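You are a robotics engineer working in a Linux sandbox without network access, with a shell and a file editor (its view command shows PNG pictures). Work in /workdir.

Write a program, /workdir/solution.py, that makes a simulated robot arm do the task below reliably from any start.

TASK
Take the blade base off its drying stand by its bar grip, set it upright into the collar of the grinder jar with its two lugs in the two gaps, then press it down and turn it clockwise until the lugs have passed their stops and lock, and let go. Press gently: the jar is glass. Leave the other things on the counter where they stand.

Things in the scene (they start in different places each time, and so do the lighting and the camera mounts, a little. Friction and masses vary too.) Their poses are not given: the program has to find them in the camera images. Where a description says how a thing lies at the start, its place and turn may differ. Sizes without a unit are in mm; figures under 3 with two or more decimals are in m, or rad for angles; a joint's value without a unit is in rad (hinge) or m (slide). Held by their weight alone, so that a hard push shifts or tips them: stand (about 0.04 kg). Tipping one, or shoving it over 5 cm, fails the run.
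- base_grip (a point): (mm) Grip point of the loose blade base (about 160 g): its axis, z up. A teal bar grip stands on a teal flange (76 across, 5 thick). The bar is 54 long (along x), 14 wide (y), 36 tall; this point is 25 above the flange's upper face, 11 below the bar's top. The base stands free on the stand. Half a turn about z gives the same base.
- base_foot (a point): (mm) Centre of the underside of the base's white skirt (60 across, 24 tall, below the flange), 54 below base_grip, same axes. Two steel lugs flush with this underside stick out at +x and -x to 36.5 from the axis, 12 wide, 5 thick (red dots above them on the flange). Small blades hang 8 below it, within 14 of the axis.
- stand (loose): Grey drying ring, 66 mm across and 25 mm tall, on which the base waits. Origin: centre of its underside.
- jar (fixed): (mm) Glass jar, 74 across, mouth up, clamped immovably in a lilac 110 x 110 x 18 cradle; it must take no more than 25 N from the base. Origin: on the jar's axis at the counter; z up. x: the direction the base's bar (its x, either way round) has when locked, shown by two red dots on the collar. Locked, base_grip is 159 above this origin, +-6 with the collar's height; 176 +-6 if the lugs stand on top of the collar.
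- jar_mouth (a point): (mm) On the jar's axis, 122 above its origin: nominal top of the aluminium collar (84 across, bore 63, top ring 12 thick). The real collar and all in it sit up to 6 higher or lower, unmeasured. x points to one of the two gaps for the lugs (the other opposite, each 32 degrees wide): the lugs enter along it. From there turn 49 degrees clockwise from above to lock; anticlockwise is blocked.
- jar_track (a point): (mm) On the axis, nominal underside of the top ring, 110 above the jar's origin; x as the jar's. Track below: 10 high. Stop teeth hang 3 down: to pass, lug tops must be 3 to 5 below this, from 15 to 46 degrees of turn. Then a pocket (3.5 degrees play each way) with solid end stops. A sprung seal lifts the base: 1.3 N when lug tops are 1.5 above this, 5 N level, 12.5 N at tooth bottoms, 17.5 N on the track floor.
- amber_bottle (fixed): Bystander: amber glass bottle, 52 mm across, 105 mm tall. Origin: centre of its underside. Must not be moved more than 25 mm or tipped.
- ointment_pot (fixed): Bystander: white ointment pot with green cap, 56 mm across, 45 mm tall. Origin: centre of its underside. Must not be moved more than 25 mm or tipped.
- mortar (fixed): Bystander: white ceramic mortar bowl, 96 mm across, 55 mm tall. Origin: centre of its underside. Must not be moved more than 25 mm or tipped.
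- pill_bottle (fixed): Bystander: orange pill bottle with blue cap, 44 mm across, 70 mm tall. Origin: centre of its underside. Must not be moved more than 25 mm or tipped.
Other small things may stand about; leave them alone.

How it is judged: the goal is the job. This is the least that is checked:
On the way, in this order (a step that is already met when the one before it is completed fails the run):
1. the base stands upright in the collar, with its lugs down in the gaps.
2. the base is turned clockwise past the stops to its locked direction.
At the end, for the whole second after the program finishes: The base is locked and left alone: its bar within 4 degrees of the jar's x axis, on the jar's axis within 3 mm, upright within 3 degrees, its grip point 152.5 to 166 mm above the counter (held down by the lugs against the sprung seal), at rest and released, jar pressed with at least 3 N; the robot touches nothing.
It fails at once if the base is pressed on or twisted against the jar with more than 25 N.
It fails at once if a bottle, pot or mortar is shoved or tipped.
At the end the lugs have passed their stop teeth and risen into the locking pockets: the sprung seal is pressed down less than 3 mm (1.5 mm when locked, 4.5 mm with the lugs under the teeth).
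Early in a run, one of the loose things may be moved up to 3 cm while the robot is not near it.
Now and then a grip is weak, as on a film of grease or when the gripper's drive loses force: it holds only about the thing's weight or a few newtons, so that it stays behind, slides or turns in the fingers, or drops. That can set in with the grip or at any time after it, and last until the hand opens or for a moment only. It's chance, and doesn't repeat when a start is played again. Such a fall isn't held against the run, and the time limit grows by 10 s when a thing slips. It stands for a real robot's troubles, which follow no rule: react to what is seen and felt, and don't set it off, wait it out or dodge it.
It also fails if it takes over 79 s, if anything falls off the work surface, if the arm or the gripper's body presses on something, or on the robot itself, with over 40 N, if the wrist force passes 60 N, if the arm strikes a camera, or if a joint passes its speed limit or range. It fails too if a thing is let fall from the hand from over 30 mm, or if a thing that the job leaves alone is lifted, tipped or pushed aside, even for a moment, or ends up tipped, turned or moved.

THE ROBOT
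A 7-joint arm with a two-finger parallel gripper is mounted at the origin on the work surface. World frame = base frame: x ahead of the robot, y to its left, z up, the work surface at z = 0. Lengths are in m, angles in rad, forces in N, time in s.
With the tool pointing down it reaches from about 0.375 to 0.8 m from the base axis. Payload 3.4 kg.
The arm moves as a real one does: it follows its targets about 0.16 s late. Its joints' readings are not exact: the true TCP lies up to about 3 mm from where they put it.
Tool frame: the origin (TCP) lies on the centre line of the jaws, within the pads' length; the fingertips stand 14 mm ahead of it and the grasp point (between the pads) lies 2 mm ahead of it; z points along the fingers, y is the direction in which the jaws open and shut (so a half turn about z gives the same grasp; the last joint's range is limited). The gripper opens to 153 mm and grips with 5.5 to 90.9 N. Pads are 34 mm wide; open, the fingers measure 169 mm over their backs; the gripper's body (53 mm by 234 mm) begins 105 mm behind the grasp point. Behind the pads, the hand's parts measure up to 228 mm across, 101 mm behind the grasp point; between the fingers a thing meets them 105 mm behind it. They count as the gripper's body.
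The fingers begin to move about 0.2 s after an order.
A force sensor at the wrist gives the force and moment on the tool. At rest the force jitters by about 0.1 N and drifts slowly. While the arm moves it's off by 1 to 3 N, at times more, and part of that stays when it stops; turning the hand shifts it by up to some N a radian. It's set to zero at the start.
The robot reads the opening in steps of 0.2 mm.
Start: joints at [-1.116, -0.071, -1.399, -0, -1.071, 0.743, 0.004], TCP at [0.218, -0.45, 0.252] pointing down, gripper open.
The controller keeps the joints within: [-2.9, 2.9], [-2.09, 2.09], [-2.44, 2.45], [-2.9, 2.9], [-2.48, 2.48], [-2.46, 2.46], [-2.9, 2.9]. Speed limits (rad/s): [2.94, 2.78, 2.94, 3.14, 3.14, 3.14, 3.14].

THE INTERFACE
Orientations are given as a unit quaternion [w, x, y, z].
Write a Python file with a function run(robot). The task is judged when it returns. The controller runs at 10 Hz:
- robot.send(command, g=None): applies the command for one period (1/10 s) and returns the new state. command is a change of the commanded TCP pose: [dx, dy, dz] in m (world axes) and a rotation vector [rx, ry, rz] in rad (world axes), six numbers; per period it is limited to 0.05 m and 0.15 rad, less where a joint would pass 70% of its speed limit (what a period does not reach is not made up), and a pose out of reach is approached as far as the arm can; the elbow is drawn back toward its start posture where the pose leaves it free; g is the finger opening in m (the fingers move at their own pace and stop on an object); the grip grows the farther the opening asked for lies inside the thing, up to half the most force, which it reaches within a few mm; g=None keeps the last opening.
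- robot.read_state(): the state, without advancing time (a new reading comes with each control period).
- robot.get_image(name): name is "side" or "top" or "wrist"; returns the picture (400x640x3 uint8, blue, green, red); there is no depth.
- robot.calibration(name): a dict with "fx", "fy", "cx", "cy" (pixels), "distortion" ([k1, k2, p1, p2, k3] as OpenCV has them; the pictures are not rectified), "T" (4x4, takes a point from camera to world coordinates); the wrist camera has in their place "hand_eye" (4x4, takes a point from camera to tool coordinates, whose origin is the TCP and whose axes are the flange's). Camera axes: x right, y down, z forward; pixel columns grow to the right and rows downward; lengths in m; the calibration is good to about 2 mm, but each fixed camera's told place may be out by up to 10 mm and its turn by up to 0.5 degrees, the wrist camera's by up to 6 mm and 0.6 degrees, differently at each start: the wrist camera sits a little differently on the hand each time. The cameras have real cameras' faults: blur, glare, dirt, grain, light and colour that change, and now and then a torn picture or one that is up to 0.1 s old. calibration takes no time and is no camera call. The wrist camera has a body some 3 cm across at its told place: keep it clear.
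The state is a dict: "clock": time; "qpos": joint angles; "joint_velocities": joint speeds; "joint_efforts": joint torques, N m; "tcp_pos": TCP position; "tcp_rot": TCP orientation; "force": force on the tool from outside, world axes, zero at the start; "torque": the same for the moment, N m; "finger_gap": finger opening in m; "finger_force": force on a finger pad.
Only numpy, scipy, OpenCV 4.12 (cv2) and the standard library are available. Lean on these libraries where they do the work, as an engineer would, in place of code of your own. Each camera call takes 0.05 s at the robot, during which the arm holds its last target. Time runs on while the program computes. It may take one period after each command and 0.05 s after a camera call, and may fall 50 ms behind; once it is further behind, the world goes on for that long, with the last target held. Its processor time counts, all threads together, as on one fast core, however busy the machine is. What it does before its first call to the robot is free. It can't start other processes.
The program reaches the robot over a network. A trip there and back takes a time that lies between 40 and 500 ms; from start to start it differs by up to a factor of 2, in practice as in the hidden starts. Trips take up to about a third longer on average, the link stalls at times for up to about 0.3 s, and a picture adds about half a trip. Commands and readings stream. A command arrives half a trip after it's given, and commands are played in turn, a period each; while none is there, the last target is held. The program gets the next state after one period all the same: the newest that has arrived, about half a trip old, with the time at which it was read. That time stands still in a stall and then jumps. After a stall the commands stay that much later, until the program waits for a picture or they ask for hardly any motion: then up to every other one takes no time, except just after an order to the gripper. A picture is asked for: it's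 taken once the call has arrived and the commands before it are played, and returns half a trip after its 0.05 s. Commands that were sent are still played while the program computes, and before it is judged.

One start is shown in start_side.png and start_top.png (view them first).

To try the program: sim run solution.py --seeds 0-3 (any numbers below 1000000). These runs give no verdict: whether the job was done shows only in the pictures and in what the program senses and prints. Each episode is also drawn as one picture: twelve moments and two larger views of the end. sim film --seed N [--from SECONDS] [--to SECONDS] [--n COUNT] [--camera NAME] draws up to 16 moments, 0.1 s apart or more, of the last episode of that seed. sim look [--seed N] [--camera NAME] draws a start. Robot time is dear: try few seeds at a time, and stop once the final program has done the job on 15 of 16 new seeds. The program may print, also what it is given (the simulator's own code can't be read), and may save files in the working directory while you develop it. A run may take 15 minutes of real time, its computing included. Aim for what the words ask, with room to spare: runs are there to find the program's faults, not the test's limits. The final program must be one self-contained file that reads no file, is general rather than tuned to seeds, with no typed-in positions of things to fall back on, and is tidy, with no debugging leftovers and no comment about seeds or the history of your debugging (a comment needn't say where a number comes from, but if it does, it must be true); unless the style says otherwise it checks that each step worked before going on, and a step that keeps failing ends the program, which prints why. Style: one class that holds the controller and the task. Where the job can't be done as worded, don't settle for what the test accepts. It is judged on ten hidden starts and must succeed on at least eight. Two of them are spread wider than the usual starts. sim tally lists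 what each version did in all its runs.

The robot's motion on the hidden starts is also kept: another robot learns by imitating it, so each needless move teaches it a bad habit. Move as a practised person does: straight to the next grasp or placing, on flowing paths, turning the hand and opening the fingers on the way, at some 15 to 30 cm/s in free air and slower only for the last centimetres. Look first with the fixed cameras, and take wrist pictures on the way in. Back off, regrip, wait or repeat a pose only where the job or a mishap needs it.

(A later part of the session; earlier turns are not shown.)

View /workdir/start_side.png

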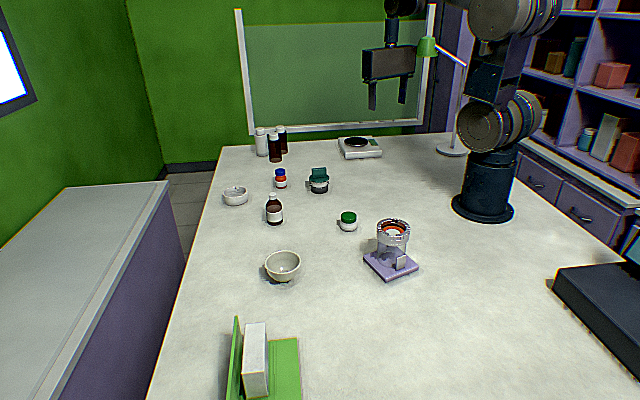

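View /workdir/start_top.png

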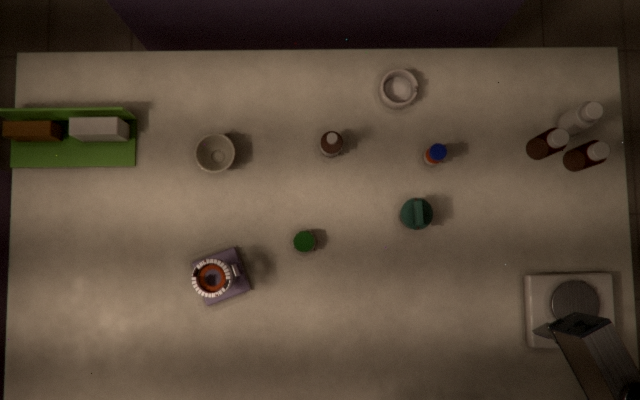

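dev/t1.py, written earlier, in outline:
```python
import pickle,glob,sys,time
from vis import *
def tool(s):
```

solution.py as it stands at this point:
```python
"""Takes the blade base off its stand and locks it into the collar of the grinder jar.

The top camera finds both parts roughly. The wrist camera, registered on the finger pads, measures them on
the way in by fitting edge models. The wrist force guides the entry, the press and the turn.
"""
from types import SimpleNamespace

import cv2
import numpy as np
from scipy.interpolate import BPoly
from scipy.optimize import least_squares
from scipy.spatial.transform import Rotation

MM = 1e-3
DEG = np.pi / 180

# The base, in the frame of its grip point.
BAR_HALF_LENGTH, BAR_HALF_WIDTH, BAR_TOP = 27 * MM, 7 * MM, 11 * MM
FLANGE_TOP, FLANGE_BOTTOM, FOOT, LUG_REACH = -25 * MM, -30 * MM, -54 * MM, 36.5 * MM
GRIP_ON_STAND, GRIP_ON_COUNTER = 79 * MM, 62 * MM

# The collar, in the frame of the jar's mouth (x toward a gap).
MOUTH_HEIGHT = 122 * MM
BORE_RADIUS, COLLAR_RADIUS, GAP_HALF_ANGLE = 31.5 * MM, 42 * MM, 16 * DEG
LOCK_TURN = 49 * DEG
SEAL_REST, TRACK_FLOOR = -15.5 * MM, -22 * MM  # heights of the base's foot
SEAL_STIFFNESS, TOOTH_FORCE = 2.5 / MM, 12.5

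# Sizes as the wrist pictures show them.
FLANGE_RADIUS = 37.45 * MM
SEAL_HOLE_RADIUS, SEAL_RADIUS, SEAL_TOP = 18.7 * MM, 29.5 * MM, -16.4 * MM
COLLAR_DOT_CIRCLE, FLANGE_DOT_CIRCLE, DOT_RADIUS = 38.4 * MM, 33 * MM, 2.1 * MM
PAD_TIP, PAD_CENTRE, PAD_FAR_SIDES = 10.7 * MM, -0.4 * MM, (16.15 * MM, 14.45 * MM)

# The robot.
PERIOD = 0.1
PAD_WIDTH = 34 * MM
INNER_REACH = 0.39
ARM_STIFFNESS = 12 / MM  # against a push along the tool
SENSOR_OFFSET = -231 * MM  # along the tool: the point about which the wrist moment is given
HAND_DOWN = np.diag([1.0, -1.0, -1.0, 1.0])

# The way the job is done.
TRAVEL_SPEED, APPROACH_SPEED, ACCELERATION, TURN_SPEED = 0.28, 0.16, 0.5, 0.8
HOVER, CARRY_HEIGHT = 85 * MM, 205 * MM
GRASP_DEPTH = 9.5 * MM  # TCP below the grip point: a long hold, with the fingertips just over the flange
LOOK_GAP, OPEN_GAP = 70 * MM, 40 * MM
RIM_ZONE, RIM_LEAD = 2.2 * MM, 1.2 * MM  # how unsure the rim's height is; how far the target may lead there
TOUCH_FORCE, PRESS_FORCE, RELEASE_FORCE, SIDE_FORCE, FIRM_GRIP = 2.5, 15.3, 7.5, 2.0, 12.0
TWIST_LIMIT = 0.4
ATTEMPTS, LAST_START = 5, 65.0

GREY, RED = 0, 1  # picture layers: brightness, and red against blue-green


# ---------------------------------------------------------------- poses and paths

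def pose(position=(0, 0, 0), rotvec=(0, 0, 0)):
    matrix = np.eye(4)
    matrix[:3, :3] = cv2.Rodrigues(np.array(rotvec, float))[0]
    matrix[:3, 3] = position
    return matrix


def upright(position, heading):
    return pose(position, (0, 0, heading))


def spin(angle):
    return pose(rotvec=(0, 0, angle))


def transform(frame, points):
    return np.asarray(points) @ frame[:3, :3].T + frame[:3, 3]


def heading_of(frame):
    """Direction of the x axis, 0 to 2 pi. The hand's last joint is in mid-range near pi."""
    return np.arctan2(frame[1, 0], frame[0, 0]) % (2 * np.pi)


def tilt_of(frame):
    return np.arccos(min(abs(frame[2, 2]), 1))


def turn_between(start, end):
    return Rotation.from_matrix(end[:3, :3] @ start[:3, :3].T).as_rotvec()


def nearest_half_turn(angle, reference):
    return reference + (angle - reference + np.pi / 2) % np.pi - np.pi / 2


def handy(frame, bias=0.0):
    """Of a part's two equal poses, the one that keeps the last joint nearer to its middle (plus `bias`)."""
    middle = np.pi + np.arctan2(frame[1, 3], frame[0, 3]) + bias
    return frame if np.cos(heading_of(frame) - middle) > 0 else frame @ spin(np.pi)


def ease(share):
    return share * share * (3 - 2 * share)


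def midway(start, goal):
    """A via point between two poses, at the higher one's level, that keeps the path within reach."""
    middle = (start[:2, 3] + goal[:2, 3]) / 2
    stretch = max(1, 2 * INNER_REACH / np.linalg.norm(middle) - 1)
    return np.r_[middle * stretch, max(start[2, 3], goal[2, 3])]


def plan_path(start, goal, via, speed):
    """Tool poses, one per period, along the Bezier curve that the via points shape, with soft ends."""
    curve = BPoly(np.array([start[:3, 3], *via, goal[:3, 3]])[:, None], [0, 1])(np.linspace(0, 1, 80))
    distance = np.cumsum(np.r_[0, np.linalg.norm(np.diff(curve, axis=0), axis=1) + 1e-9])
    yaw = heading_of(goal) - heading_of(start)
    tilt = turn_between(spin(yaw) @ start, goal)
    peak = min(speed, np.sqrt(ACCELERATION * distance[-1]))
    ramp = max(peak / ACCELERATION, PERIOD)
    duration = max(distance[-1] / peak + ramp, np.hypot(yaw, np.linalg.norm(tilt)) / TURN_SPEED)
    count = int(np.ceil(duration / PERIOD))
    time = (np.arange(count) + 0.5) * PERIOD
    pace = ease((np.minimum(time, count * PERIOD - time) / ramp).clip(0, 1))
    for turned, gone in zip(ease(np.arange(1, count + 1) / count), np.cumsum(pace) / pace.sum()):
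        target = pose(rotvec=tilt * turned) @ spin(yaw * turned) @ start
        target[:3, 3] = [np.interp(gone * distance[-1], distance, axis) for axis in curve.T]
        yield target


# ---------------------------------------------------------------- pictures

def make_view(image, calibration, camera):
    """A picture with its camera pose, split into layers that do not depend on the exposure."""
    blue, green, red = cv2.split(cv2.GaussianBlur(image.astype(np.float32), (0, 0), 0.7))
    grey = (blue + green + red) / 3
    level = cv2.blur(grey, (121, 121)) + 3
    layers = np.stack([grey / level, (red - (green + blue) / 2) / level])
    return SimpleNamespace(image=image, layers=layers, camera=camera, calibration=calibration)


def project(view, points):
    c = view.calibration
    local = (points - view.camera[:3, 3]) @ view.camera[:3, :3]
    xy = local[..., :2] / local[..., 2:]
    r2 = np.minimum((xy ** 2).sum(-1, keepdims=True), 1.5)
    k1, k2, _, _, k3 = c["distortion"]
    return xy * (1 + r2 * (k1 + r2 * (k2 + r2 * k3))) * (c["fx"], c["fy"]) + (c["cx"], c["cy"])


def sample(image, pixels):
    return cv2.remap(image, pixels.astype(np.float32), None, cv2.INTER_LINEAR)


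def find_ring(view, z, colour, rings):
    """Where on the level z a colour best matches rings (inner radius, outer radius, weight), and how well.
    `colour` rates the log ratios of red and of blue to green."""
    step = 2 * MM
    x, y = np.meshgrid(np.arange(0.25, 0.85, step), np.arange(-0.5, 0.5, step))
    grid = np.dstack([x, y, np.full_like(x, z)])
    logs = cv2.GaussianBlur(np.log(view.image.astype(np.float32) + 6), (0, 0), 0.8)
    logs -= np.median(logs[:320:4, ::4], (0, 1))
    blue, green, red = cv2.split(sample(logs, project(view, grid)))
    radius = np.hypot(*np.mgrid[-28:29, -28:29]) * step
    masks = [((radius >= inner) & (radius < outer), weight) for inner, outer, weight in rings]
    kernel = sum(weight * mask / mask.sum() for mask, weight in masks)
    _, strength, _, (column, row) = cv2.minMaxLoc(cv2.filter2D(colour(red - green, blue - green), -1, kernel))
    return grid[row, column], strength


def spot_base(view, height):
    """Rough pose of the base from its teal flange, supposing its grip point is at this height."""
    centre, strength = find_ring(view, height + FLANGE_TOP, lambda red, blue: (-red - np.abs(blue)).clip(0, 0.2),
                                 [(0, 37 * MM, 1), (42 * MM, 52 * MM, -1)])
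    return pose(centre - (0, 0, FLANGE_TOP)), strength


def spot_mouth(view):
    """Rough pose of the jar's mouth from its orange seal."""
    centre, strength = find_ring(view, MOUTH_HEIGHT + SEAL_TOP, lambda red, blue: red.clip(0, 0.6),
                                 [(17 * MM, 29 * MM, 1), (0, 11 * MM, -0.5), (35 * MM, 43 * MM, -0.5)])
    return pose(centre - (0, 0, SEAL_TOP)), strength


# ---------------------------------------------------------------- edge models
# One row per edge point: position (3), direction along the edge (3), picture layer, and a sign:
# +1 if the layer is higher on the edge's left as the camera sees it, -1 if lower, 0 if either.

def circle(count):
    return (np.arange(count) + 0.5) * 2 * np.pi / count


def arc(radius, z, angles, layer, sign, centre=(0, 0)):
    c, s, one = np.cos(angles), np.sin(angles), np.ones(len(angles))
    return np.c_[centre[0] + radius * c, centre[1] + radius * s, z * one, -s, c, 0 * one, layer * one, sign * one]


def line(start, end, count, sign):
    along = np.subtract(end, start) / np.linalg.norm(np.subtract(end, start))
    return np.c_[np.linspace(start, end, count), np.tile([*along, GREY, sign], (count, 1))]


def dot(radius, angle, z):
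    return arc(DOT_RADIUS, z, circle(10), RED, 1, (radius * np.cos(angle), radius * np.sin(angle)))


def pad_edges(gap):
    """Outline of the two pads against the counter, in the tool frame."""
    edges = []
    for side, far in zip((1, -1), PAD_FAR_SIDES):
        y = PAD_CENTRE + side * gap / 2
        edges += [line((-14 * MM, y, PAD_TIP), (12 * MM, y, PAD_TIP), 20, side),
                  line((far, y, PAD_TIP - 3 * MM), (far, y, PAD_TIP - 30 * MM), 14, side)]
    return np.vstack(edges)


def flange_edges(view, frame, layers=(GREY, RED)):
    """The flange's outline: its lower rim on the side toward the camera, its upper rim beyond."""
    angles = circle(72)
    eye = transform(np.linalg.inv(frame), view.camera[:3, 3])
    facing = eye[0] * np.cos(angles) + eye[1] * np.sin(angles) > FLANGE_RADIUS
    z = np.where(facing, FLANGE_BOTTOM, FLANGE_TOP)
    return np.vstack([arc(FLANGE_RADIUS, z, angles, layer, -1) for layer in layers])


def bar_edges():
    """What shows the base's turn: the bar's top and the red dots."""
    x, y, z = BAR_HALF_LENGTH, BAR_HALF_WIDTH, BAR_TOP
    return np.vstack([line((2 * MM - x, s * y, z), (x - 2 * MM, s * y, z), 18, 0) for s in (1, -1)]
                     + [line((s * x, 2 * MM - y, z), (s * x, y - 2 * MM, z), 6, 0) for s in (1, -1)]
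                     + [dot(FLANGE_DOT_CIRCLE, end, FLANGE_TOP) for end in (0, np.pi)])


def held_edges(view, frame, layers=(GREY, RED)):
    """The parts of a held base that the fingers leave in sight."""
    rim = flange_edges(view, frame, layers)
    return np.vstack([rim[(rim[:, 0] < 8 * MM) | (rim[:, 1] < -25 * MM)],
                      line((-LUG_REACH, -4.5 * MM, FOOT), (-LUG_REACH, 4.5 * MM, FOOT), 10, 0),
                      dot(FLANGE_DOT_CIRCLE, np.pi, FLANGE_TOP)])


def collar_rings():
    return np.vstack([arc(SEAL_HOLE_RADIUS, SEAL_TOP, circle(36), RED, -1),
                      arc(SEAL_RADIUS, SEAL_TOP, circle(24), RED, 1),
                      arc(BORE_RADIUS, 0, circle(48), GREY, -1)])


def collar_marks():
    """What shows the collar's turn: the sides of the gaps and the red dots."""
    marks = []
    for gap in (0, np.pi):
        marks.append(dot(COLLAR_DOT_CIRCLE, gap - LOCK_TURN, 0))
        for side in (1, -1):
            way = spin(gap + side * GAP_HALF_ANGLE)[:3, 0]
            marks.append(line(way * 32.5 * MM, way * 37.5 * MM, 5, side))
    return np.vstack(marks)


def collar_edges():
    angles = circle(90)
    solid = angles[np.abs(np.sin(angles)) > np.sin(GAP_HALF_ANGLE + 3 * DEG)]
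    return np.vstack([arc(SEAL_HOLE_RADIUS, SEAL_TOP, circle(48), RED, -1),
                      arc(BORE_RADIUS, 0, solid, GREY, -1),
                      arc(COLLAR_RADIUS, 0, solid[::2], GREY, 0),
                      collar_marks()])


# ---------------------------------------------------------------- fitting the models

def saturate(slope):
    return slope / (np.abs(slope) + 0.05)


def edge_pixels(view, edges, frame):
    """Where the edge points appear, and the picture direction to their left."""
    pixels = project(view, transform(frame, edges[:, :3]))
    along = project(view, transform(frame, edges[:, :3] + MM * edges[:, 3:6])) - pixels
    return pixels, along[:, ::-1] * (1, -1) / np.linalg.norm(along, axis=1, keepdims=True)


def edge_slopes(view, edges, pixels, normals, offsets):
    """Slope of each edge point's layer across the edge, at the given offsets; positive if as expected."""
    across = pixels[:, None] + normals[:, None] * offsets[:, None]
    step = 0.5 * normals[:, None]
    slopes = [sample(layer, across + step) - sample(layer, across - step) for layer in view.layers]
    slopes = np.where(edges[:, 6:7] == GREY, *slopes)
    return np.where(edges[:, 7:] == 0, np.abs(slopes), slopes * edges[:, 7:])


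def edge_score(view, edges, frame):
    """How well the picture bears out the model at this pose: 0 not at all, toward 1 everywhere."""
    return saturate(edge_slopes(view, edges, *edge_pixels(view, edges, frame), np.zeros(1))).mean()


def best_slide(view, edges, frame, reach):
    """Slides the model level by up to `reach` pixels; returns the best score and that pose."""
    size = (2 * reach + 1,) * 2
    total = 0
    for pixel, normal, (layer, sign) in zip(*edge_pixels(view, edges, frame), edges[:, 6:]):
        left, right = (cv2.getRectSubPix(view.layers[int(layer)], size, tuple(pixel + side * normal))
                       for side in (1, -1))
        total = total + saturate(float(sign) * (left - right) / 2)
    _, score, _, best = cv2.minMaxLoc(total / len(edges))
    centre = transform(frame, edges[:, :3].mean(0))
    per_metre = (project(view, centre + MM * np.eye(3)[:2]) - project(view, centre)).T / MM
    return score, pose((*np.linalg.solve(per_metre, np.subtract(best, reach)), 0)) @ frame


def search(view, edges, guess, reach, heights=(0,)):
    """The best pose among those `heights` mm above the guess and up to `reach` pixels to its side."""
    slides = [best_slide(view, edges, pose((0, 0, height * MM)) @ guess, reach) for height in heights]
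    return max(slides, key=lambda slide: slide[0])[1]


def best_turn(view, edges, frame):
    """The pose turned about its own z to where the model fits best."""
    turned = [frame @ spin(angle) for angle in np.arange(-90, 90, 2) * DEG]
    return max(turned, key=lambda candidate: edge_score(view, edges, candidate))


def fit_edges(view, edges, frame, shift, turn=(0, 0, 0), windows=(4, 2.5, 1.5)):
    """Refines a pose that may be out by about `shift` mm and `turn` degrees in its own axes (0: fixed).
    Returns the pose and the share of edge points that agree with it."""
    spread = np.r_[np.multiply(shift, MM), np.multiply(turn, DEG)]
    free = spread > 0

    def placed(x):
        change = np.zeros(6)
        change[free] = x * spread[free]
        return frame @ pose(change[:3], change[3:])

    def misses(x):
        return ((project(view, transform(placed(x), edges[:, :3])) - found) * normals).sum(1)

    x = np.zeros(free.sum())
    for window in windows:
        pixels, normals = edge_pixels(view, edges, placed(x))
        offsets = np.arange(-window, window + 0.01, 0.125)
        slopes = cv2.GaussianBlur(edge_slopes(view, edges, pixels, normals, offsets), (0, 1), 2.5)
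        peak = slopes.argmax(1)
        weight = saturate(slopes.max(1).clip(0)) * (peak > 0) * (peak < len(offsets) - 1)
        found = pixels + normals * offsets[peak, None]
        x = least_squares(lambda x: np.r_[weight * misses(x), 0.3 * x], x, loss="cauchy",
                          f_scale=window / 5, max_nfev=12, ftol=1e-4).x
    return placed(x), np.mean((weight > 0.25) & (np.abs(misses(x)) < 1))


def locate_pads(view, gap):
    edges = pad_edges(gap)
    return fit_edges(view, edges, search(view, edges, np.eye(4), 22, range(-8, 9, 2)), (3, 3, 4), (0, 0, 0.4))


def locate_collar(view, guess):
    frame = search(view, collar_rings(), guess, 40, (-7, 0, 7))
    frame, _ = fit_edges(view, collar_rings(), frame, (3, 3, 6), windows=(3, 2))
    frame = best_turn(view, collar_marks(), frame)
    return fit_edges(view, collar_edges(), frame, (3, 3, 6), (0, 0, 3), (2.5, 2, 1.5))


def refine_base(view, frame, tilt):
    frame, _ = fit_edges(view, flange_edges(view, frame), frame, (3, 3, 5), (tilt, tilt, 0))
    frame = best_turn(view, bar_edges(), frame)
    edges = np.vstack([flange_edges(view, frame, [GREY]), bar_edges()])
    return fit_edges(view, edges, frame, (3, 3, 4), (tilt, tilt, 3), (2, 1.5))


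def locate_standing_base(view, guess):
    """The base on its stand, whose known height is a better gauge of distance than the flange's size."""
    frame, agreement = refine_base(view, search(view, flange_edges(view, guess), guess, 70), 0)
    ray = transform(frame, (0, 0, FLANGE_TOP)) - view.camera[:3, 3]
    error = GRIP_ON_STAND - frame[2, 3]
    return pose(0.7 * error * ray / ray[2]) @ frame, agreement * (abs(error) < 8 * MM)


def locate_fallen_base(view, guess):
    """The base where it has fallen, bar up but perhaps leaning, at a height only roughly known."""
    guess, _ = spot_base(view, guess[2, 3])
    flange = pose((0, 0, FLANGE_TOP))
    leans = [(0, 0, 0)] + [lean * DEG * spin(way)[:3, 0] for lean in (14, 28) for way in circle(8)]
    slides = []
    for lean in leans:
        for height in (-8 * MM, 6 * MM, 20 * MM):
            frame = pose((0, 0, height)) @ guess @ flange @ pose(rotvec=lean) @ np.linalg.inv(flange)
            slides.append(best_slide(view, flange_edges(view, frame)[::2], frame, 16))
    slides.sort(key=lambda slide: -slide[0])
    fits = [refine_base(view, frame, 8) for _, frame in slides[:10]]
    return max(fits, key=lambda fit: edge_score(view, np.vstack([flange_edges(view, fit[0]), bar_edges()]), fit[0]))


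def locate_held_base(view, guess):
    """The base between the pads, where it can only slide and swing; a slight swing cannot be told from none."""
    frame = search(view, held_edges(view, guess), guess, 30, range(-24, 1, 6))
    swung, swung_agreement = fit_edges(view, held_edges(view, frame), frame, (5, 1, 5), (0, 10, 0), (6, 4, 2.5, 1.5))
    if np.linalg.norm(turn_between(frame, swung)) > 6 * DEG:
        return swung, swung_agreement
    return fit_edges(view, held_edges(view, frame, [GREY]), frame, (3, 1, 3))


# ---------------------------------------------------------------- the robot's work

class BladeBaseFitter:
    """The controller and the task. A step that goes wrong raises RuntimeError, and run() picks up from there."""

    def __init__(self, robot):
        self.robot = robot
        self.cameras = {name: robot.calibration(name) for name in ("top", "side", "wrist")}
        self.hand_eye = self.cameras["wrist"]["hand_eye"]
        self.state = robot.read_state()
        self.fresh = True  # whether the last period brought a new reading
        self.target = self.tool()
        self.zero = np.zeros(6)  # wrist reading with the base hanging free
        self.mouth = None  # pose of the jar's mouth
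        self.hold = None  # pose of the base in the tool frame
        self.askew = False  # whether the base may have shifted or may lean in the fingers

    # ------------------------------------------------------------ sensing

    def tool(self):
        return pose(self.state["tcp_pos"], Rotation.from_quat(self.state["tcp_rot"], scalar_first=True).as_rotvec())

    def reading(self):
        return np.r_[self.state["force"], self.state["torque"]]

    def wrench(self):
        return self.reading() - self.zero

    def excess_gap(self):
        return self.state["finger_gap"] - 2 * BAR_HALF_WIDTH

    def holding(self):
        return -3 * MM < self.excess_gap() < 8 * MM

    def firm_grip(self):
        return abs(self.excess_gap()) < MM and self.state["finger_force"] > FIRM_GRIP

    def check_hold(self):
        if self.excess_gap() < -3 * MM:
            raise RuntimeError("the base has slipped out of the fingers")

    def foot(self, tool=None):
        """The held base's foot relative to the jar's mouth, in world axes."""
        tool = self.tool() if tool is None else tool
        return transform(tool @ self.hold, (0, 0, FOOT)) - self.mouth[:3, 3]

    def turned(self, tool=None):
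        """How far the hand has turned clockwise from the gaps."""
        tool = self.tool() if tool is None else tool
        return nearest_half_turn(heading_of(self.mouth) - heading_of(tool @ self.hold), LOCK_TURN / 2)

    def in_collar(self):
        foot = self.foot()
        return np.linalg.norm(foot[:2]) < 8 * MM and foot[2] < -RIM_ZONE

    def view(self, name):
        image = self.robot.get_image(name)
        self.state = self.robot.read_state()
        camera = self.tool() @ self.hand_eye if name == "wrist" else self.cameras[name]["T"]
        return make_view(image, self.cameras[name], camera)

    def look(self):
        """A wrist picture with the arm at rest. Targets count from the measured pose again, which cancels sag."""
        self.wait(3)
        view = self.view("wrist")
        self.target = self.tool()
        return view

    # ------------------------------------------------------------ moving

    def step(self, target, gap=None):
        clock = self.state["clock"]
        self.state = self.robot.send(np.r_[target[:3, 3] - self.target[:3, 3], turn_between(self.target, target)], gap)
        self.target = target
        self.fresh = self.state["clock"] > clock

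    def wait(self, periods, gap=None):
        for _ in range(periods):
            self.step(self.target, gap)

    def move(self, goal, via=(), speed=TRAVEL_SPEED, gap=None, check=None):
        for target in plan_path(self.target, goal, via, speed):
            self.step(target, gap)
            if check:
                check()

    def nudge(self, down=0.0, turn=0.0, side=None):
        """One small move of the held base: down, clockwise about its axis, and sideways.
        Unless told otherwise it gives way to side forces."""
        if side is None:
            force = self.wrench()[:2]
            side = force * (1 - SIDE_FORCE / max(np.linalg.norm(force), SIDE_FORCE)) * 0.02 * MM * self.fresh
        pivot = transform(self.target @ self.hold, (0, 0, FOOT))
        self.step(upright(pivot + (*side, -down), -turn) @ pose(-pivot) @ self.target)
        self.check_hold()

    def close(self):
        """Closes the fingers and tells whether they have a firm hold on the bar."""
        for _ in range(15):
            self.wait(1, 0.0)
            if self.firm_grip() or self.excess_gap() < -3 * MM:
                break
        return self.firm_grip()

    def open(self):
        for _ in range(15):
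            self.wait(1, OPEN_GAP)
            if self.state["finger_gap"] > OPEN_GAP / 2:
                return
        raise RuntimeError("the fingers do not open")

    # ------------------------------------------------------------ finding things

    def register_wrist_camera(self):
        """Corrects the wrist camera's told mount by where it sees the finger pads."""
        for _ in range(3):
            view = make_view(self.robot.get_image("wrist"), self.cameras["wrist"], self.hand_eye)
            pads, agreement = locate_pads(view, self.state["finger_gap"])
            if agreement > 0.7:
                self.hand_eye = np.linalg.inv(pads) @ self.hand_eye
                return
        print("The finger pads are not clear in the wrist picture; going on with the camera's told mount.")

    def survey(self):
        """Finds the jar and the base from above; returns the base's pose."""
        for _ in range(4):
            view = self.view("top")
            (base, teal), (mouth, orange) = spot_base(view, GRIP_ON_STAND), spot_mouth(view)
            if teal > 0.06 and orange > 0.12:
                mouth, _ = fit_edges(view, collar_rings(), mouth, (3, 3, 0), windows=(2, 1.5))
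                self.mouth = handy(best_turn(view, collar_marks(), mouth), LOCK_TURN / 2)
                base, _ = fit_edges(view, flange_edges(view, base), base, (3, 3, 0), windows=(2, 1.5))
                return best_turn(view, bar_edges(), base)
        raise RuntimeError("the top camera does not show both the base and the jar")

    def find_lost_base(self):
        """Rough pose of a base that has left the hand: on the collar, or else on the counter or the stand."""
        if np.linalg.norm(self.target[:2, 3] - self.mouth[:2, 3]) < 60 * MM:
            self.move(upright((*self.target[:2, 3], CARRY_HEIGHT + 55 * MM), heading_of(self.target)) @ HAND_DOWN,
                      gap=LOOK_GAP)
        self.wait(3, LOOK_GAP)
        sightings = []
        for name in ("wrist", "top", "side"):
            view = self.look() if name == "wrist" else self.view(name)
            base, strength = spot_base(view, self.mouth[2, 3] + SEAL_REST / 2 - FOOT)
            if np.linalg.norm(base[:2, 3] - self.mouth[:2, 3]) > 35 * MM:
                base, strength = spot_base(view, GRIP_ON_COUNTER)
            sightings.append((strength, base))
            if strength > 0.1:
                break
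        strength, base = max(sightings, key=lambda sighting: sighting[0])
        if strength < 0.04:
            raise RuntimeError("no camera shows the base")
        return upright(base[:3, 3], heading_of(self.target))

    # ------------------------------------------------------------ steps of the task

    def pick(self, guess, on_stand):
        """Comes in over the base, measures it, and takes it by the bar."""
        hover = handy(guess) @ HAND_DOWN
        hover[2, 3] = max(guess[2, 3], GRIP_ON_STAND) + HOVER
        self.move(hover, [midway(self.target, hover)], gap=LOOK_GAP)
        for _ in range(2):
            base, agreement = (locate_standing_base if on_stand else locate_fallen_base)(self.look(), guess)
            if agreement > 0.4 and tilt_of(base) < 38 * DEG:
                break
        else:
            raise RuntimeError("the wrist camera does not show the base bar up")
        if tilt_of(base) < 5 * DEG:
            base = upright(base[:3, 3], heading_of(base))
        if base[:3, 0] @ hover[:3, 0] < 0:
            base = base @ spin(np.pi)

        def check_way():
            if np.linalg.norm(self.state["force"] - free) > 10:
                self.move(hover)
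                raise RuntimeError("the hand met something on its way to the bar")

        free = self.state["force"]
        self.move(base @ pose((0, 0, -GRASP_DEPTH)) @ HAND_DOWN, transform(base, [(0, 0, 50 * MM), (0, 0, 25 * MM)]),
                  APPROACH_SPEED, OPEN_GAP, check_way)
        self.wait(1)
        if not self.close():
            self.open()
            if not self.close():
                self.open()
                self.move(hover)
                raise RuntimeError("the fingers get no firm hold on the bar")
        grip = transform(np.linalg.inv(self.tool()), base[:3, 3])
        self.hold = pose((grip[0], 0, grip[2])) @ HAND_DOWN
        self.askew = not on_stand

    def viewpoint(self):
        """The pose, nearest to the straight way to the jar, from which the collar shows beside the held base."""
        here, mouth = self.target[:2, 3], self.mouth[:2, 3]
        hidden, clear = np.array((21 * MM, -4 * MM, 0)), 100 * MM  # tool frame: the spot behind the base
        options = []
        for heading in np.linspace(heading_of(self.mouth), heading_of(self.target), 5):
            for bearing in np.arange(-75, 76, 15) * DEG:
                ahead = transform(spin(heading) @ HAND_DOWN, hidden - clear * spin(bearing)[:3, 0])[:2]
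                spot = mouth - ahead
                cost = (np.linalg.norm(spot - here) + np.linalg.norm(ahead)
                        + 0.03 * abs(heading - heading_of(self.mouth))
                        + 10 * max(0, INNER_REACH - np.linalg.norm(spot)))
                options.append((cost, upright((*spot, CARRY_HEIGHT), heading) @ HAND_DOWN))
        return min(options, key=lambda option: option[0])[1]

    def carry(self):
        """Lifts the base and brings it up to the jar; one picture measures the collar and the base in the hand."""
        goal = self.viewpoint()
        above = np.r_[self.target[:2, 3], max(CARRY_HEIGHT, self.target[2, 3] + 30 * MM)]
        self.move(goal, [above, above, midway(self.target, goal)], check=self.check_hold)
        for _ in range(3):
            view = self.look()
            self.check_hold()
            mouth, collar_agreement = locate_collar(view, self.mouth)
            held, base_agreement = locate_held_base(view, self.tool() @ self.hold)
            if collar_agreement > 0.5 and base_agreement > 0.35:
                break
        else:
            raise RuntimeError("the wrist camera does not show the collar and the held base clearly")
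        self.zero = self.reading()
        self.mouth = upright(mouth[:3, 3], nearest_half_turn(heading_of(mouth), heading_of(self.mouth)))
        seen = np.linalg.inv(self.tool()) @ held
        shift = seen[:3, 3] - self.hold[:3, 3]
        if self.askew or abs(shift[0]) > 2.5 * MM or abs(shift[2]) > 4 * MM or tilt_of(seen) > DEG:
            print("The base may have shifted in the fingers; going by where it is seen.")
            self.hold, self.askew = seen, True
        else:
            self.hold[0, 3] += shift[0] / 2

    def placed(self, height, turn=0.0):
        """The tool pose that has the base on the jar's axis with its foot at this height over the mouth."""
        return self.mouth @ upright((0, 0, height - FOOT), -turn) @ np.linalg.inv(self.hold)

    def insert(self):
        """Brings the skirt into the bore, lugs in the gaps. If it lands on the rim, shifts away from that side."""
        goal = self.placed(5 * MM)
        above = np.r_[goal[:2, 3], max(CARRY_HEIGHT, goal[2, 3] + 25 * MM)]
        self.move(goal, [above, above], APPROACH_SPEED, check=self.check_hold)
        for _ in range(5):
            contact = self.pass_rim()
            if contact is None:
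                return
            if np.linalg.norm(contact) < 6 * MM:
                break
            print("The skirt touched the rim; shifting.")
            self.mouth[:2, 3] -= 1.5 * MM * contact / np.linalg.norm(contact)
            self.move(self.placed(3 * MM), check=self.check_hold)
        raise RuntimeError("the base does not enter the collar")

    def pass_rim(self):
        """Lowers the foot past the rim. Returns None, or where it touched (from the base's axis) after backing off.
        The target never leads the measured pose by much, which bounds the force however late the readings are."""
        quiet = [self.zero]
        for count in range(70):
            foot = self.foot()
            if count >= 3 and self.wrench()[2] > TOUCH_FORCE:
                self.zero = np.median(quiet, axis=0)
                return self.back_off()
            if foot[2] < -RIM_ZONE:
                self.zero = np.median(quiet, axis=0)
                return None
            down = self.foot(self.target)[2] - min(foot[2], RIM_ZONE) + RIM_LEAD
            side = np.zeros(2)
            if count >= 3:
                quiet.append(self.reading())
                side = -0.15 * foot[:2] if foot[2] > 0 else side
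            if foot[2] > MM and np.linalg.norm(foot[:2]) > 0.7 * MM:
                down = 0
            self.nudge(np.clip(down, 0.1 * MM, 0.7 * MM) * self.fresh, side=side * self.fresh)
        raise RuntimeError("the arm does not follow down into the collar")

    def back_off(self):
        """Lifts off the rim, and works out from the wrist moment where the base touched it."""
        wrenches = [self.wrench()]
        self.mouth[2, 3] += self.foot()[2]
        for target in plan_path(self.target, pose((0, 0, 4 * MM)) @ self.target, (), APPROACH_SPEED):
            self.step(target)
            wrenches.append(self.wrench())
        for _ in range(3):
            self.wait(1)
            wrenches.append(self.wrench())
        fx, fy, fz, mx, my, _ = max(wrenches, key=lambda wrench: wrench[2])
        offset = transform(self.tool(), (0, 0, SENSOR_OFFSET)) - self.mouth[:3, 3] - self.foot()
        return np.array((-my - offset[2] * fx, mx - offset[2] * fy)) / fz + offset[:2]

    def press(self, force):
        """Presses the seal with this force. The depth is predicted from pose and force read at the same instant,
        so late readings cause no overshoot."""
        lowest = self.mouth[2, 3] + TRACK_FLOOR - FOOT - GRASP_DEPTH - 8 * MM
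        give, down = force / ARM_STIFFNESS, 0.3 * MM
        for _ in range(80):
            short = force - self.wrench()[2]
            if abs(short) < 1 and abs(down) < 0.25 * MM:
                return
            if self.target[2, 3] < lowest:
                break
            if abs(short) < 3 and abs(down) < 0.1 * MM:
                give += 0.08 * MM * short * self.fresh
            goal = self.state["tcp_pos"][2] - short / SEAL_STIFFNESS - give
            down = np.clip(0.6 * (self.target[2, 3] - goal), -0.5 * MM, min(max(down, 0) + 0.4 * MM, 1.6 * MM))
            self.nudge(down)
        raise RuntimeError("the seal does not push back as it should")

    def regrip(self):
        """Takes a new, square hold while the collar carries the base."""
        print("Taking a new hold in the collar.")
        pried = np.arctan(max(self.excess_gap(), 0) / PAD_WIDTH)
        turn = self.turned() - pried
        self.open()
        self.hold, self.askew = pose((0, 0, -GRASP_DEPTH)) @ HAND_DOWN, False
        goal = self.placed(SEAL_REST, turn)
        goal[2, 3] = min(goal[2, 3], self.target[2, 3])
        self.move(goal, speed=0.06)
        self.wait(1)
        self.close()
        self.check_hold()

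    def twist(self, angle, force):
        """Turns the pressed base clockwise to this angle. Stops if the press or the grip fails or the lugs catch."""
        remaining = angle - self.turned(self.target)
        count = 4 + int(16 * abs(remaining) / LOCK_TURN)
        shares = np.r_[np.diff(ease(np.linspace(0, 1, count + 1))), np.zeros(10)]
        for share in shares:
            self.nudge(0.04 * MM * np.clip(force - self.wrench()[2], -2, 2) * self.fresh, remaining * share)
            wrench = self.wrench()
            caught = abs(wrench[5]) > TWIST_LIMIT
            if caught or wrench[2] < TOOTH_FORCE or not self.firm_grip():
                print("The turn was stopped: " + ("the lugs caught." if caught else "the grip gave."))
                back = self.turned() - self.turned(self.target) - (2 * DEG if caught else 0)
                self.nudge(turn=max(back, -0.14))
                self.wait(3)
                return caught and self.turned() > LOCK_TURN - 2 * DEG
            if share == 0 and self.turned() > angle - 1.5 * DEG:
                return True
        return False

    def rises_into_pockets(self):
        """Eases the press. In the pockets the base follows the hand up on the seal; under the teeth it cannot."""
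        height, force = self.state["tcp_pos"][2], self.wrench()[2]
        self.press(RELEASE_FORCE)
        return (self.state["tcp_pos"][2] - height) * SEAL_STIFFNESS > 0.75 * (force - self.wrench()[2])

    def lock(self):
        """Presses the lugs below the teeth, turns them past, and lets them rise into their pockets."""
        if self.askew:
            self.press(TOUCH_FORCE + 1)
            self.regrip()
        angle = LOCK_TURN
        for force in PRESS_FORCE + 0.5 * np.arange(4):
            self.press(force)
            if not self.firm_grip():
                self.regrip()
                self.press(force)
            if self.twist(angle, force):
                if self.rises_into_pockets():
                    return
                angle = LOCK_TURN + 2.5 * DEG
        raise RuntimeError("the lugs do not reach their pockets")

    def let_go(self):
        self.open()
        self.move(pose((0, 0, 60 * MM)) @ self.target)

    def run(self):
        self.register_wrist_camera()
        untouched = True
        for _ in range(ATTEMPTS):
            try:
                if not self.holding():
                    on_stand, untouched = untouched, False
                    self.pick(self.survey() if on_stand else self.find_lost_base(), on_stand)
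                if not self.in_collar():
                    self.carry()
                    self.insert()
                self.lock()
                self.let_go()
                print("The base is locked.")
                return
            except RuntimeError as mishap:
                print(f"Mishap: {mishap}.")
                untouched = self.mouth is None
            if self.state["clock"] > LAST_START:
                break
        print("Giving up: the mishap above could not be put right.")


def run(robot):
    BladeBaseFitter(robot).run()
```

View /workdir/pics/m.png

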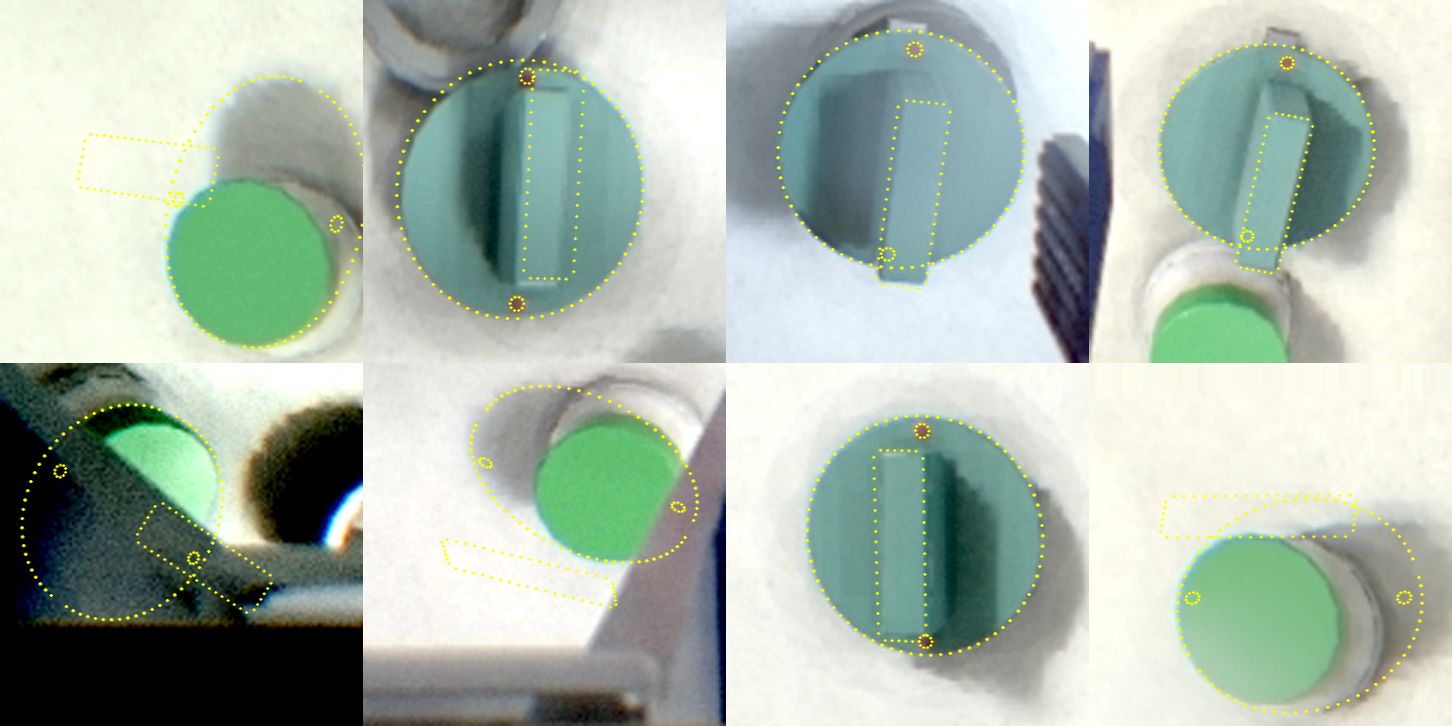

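```bash
cd /workdir/dev; cat > t10.py <<'E'
import sys; sys.path.insert(0,'/workdir')
from t1 import tool,crop,pickle,glob,time
import solution as S
from solution import *
np.set_printoptions(precision=2,suppress=True,linewidth=200)
V=[]
for f in sorted(glob.glob('/workdir/data/s_*.pkl')):
    d=pickle.load(open(f,'rb'));c=d['cal']['top']; V.append(make_view(d['top'],c,c['T']))
for f in sorted(glob.glob('/workdir/data/[rd]_*.pkl')):
    d=pickle.load(open(f,'rb'));c=d['cal']['top']
    if '/d_' in f: V.append(make_view(d['shots'][1][1],c,c['T']))
for f in sorted(glob.glob('/workdir/data/[rd]_*.pkl')):
    d=pickle.load(open(f,'rb'));c=d['cal']['wrist']; V.append(make_view(d['shots'][2][1],c,tool(d['shots'][2][2])@c['hand_eye']))
rings=[(0, 37 * MM, 1), (42 * MM, 52 * MM, -1)]
for name,fn in dict(a=lambda r,b:(-r-np.abs(b)).clip(0,.2),b=lambda r,b:(-r-1.5*np.abs(b)).clip(0,.15),c=lambda r,b:(-r-1.5*np.abs(b)).clip(0,.1),
   d=lambda r,b:(-r-np.abs(b)).clip(0,.12)*((.5-np.abs(b))/.2).clip(0,1),e=lambda r,b:(-r-1.3*np.abs(b)).clip(0,.12)*((.5-np.abs(b))/.2).clip(0,1)).items():
    A=[]
    for v in V:
        p,s=find_ring(v,.054,fn,rings); u=project(v,p); rad=np.linalg.norm(project(v,p+(0,.05,0))-u)
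        im=v.image.copy(); cv2.circle(im,tuple(u.astype(int).tolist()),int(rad),np.median(im,(0,1)).tolist(),-1)
        A.append((s,find_ring(make_view(im,v.calibration,v.camera),.054,fn,rings)[1]))
    A=np.array(A); A/=A.max(); print(name,np.sort(A[:,0])[:7],np.sort(A[:,1])[-7:],(A[:,1]/A[:,0]).max())
E
python3 t10.py
```

```text
a [0.54 0.56 0.62 0.66 0.7  0.74 0.75] [0.42 0.44 0.45 0.45 0.5  0.54 0.54] 0.5933082757875799
b [0.53 0.54 0.61 0.62 0.65 0.65 0.66] [0.21 0.23 0.24 0.25 0.31 0.35 0.37] 0.41510208219546385
c [0.6  0.61 0.62 0.65 0.67 0.68 0.69] [0.25 0.27 0.29 0.31 0.37 0.4  0.42] 0.4762896669494863
d [0.61 0.65 0.67 0.67 0.68 0.79 0.8 ] [0.36 0.38 0.42 0.45 0.46 0.5  0.5 ] 0.6229692554316201
e [0.61 0.62 0.63 0.66 0.68 0.72 0.72] [0.28 0.29 0.31 0.32 0.38 0.44 0.46] 0.5014319094214138
```

```bash
cd /workdir; python3 - <<'E'
s=open('solution.py').read()
s=s.replace('''    centre, strength = find_ring(view, height + FLANGE_TOP, lambda red, blue: (-red - np.abs(blue)).clip(0, 0.2),
                                 [(0, 37 * MM, 1), (42 * MM, 52 * MM, -1)])''','''    centre, strength = find_ring(view, height + FLANGE_TOP,
                                 lambda red, blue: ((-red - 1.5 * np.abs(blue)) / 0.15).clip(0, 1),
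                                 [(0, 37 * MM, 1), (42 * MM, 52 * MM, -1)])''')
s=s.replace("lambda red, blue: red.clip(0, 0.6)","lambda red, blue: (red / 0.6).clip(0, 1)")
s=s.replace("teal > 0.06 and orange > 0.12","teal > 0.3 and orange > 0.2").replace("if strength > 0.1:","if strength > 0.5:").replace("if strength < 0.04:","if strength < 0.3:")
s=s.replace("79 * MM, 62 * MM","79 * MM, 54 * MM")
s=s.replace('''    frame, _ = fit_edges(view, flange_edges(view, frame), frame, (3, 3, 5), (tilt, tilt, 0))
    frame = best_turn(view, bar_edges(), frame)
    edges = np.vstack([flange_edges(view, frame, [GREY]), bar_edges()])
    return fit_edges(view, edges, frame, (3, 3, 4), (tilt, tilt, 3), (2, 1.5))''','''    frame, agreement = fit_edges(view, flange_edges(view, frame), frame, (3, 3, 5), (tilt, tilt, 0))
    frame = best_turn(view, bar_edges(), frame)
    edges = np.vstack([flange_edges(view, frame, [GREY]), bar_edges()])
    frame, _ = fit_edges(view, edges, frame, (3, 3, 4), (tilt, tilt, 3), (4, 2.5, 1.5) if tilt else (2, 1.5))
    return frame, agreement''')
s=s.replace('''    guess, _ = spot_base(view, guess[2, 3])
''','''    guess, teal = spot_base(view, guess[2, 3])
    if teal < 0.4:
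        return guess, 0
''').replace("for height in (-8 * MM, 6 * MM, 20 * MM)","for height in (0, 12 * MM, 24 * MM)")
s=s.replace("self.mouth[2, 3] + SEAL_REST / 2 - FOOT)","self.mouth[2, 3] + SEAL_REST - FOOT)")
s=s.replace("if agreement > 0.4 and tilt_of","if agreement > 0.35 and tilt_of")
open('solution.py','w').write(s)
E
cat > dev/trace.py <<'E'

np.set_printoptions(precision=2,suppress=True,linewidth=200)
def _wrap(name,info):
    f=getattr(BladeBaseFitter,name)
    def g(self,*a,**k):
        try: r=f(self,*a,**k)
        except RuntimeError: print('  [%s raised %.1f]'%(name,self.state['clock'])); raise
        print('  [%s %.1f]'%(name,self.state['clock']),r if name in('twist','rises_into_pockets','pass_rim') else '',*info(self)); return r
    setattr(BladeBaseFitter,name,g)
_i=lambda s:(s.foot()/MM,round(s.turned()/DEG,1),s.wrench(),round(s.state['finger_force']))
_wrap('pick',lambda s:(s.hold[:3,3]/MM,s.state['tcp_pos']/MM,round(heading_of(s.tool())/DEG)))
_wrap('carry',lambda s:(s.hold[:3,3]/MM,s.mouth[:3,3]/MM,round(heading_of(s.mouth)/DEG),round(s.state['finger_force'])))
for _n in ('pass_rim','press','twist','regrip'): _wrap(_n,_i)
E
cat > dev/go.sh <<'E'
cd /workdir; cat solution.py dev/trace.py $2 dev/wrap.py > dev/x.py; sim run dev/x.py --seeds $1 | grep -v drawn | sed 's/  peaks.*limit)://'
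E
bash dev/go.sh 20-27
```

```text
seed 20: ran (19.77 s, 0.16 s of it while the program computed)
 {'wrist_N': 13.87, 'joint_speed': 0.21}
  printed:
      [pick 4.5]  [ 0.48  0.   -9.69] [ 426.28 -213.43   69.42] 164
      [carry 7.1]  [ 0.43  0.   -9.69] [526.46 192.39 121.37] 238 45
      [pass_rim 11.1] None [ 0.07 -0.16 -2.29] -0.1 [-0.09  0.05  0.   -0.   -0.    0.01] 45
      [press 12.9]  [  0.11  -0.14 -22.72] -0.1 [-3.23 -1.   14.65 -0.31  0.88 -0.  ] 45
      [twist 15.1] True [  1.55   0.75 -22.9 ] 48.2 [-0.45  0.46 14.95 -0.17  0.14  0.05] 45
      [press 17.2]  [  1.55   0.75 -20.35] 48.9 [ 0.38  0.93  8.37 -0.08 -0.06  0.  ] 45
    The base is locked.
    key 446318
seed 21: ran (20.04 s, 0.14 s of it while the program computed)
 {'wrist_N': 13.78, 'joint_speed': 0.21}
  printed:
      [pick 5.1]  [ 1.03  0.   -9.85] [ 588.43 -112.76   69.21] 209
      [carry 7.2]  [ 1.17  0.   -9.85] [521.92  86.17 129.78] 221 45
      [pass_rim 11.3] None [-0.06 -0.07 -2.22] -0.1 [ 0.07 -0.04  0.05  0.   -0.01 -0.  ] 45
      [press 13.4]  [  0.01  -0.11 -22.76] -0.1 [-3.29 -0.19 14.57 -0.1   0.89  0.01] 45
      [twist 15.5] True [  0.91   0.76 -23.04] 48.2 [-1.18 -0.51 15.17 -0.19  0.54  0.1 ] 45
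      [press 17.5]  [  0.89   0.76 -20.49] 48.8 [-0.17 -0.4   8.49 -0.17  0.22  0.06] 45
    The base is locked.
    key 445557
seed 22: ran (19.75 s, 0.16 s of it while the program computed)
 {'wrist_N': 14.0, 'joint_speed': 0.2}
  printed:
      [pick 4.5]  [ 0.67  0.   -9.74] [ 496.6  -205.25   69.27] 174
      [carry 7.2]  [ 1.07  0.   -9.74] [593.95 179.64 123.08] 244 45
      [pass_rim 11.1] None [ 0.1   0.02 -2.28] -0.2 [ 0.13  0.16  0.05 -0.01  0.   -0.  ] 45
      [press 13.2]  [  0.14   0.03 -22.4 ] -0.2 [-3.49 -0.9  14.5  -0.28  0.94 -0.02] 45
      [twist 15.3] True [  1.34   0.47 -22.8 ] 47.7 [-0.2  -0.74 15.57 -0.2   0.13  0.08] 45
      [press 17.3]  [  1.37   0.48 -20.  ] 48.8 [-0.22 -0.73  8.34 -0.17  0.06  0.04] 45
    The base is locked.
    key 415359
seed 23: ran (6.06 s, 0.63 s of it while the program computed)
 {'wrist_N': 0.02, 'joint_speed': 0.0}
  printed:
    Mishap: the top camera does not show both the base and the jar.
    Mishap: the top camera does not show both the base and the jar.
    Mishap: the top camera does not show both the base and the jar.
    Mishap: the top camera does not show both the base and the jar.
    Mishap: the top camera does not show both the base and the jar.
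    Giving up: the mishap above could not be put right.
    key 435849
seed 24: ran (19.47 s, 0.14 s of it while the program computed)
 {'wrist_N': 13.96, 'joint_speed': 0.38}
  printed:
      [pick 5.2]  [ 0.66  0.   -9.54] [487.66  93.55  69.  ] 192
      [carry 7.4]  [ 1.33  0.   -9.54] [ 532.34 -231.33  125.46] 238 45
      [pass_rim 11.2] None [-0.06  0.06 -2.4 ] 0.1 [ 0.07  0.02  0.17  0.   -0.   -0.  ] 45
      [press 12.7]  [ -0.02   0.04 -19.65] 0.1 [-3.11  1.44 14.63  0.4   0.79 -0.  ] 45
      [twist 14.8] True [  1.67  -0.22 -20.05] 48.0 [-0.68 -0.14 15.35 -0.03  0.2   0.1 ] 45
      [press 17.0]  [  1.68  -0.22 -17.33] 49.0 [-0.42 -0.73  8.38 -0.13  0.09  0.06] 45
    The base is locked.
    key 434032
seed 25: ran (19.47 s, 0.16 s of it while the program computed)
 {'wrist_N': 14.54, 'joint_speed': 0.2}
  printed:
      [pick 4.4]  [ 0.52  0.   -9.78] [ 535.2  -291.64   68.7 ] 194
      [carry 7.1]  [ 0.97  0.   -9.78] [425.62 119.52 120.68] 232 45
      [pass_rim 10.6] None [-0.13 -0.07 -2.48] -0.1 [-0.16 -0.08 -0.11  0.   -0.    0.  ] 45
      [press 12.3]  [ -0.04  -0.09 -22.04] -0.1 [-3.17 -0.38 15.   -0.17  0.82 -0.01] 45
      [twist 14.4] True [  1.41   0.23 -22.29] 47.7 [-0.58 -0.57 15.87 -0.22  0.27  0.1 ] 45
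      [press 17.0]  [  1.39   0.23 -19.48] 48.8 [ 0.15 -0.28  8.2  -0.16  0.01  0.04] 45
    The base is locked.
    key 419900
seed 26: ran (19.05 s, 0.16 s of it while the program computed)
 {'wrist_N': 14.46, 'joint_speed': 0.44}
  printed:
      [pick 5.4]  [ 0.31  0.   -9.47] [461.28 119.54  69.38] 184
      [carry 7.4]  [ 0.66  0.   -9.47] [ 446.51 -116.73  126.93] 246 45
      [pass_rim 11.2] None [ 0.    0.21 -2.36] 0.1 [ 0.08  0.03 -0.11  0.    0.   -0.  ] 45
      [press 12.8]  [  0.03   0.07 -20.51] 0.1 [-2.66  1.07 14.74  0.24  0.78 -0.  ] 45
      [twist 14.8] True [  1.37  -0.23 -20.99] 47.8 [ 0.06 -0.11 15.81 -0.05  0.21  0.08] 45
      [press 16.5]  [  1.41  -0.24 -18.17] 49.1 [ 0.02 -0.16  8.43 -0.07  0.15  0.04] 45
    The base is locked.
    key 446661
seed 27: ran (28.5 s, 0.61 s of it while the program computed)
 {'wrist_N': 13.27, 'joint_speed': 0.21}
  printed:
      [pick 4.9]  [ 0.68  0.   -9.86] [ 564.5  -127.88   69.33] 179
      [carry raised 5.6]
    Mishap: the base has slipped out of the fingers.
      [pick 9.5]  [ 0.34  0.   -9.61] [ 563.13 -126.41   69.72] 187
    The base may have shifted in the fingers; going by where it is seen.
      [carry 11.6]  [ 2.86  0.02 -8.9 ] [540.55 134.21 125.77] 231 45
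      [pass_rim 15.3] None [ 0.03 -0.08 -2.26] -0.1 [-0.2  -0.02  0.08  0.01  0.    0.  ] 45
      [press 19.1]  [  0.07  -0.07 -15.83] -0.1 [-0.47  0.05  2.52 -0.05  0.15  0.  ] 45
    Taking a new hold in the collar.
      [regrip 20.4]  [ -0.19   0.79 -16.26] -0.2 [-0.1   0.13  1.81  0.06  0.04 -0.  ] 45
      [press 21.9]  [  0.05   0.81 -21.27] -0.2 [-2.37 -0.31 14.39 -0.09  0.73 -0.  ] 45
      [twist 24.1] True [  1.37   1.14 -21.55] 48.2 [ 0.51 -0.55 15.02 -0.06  0.12  0.06] 45
      [press 25.9]  [  1.36   1.12 -18.88] 48.9 [ 1.32  0.22  8.4   0.13 -0.09  0.02] 45
    The base is locked.
    key 426405
8 run
```

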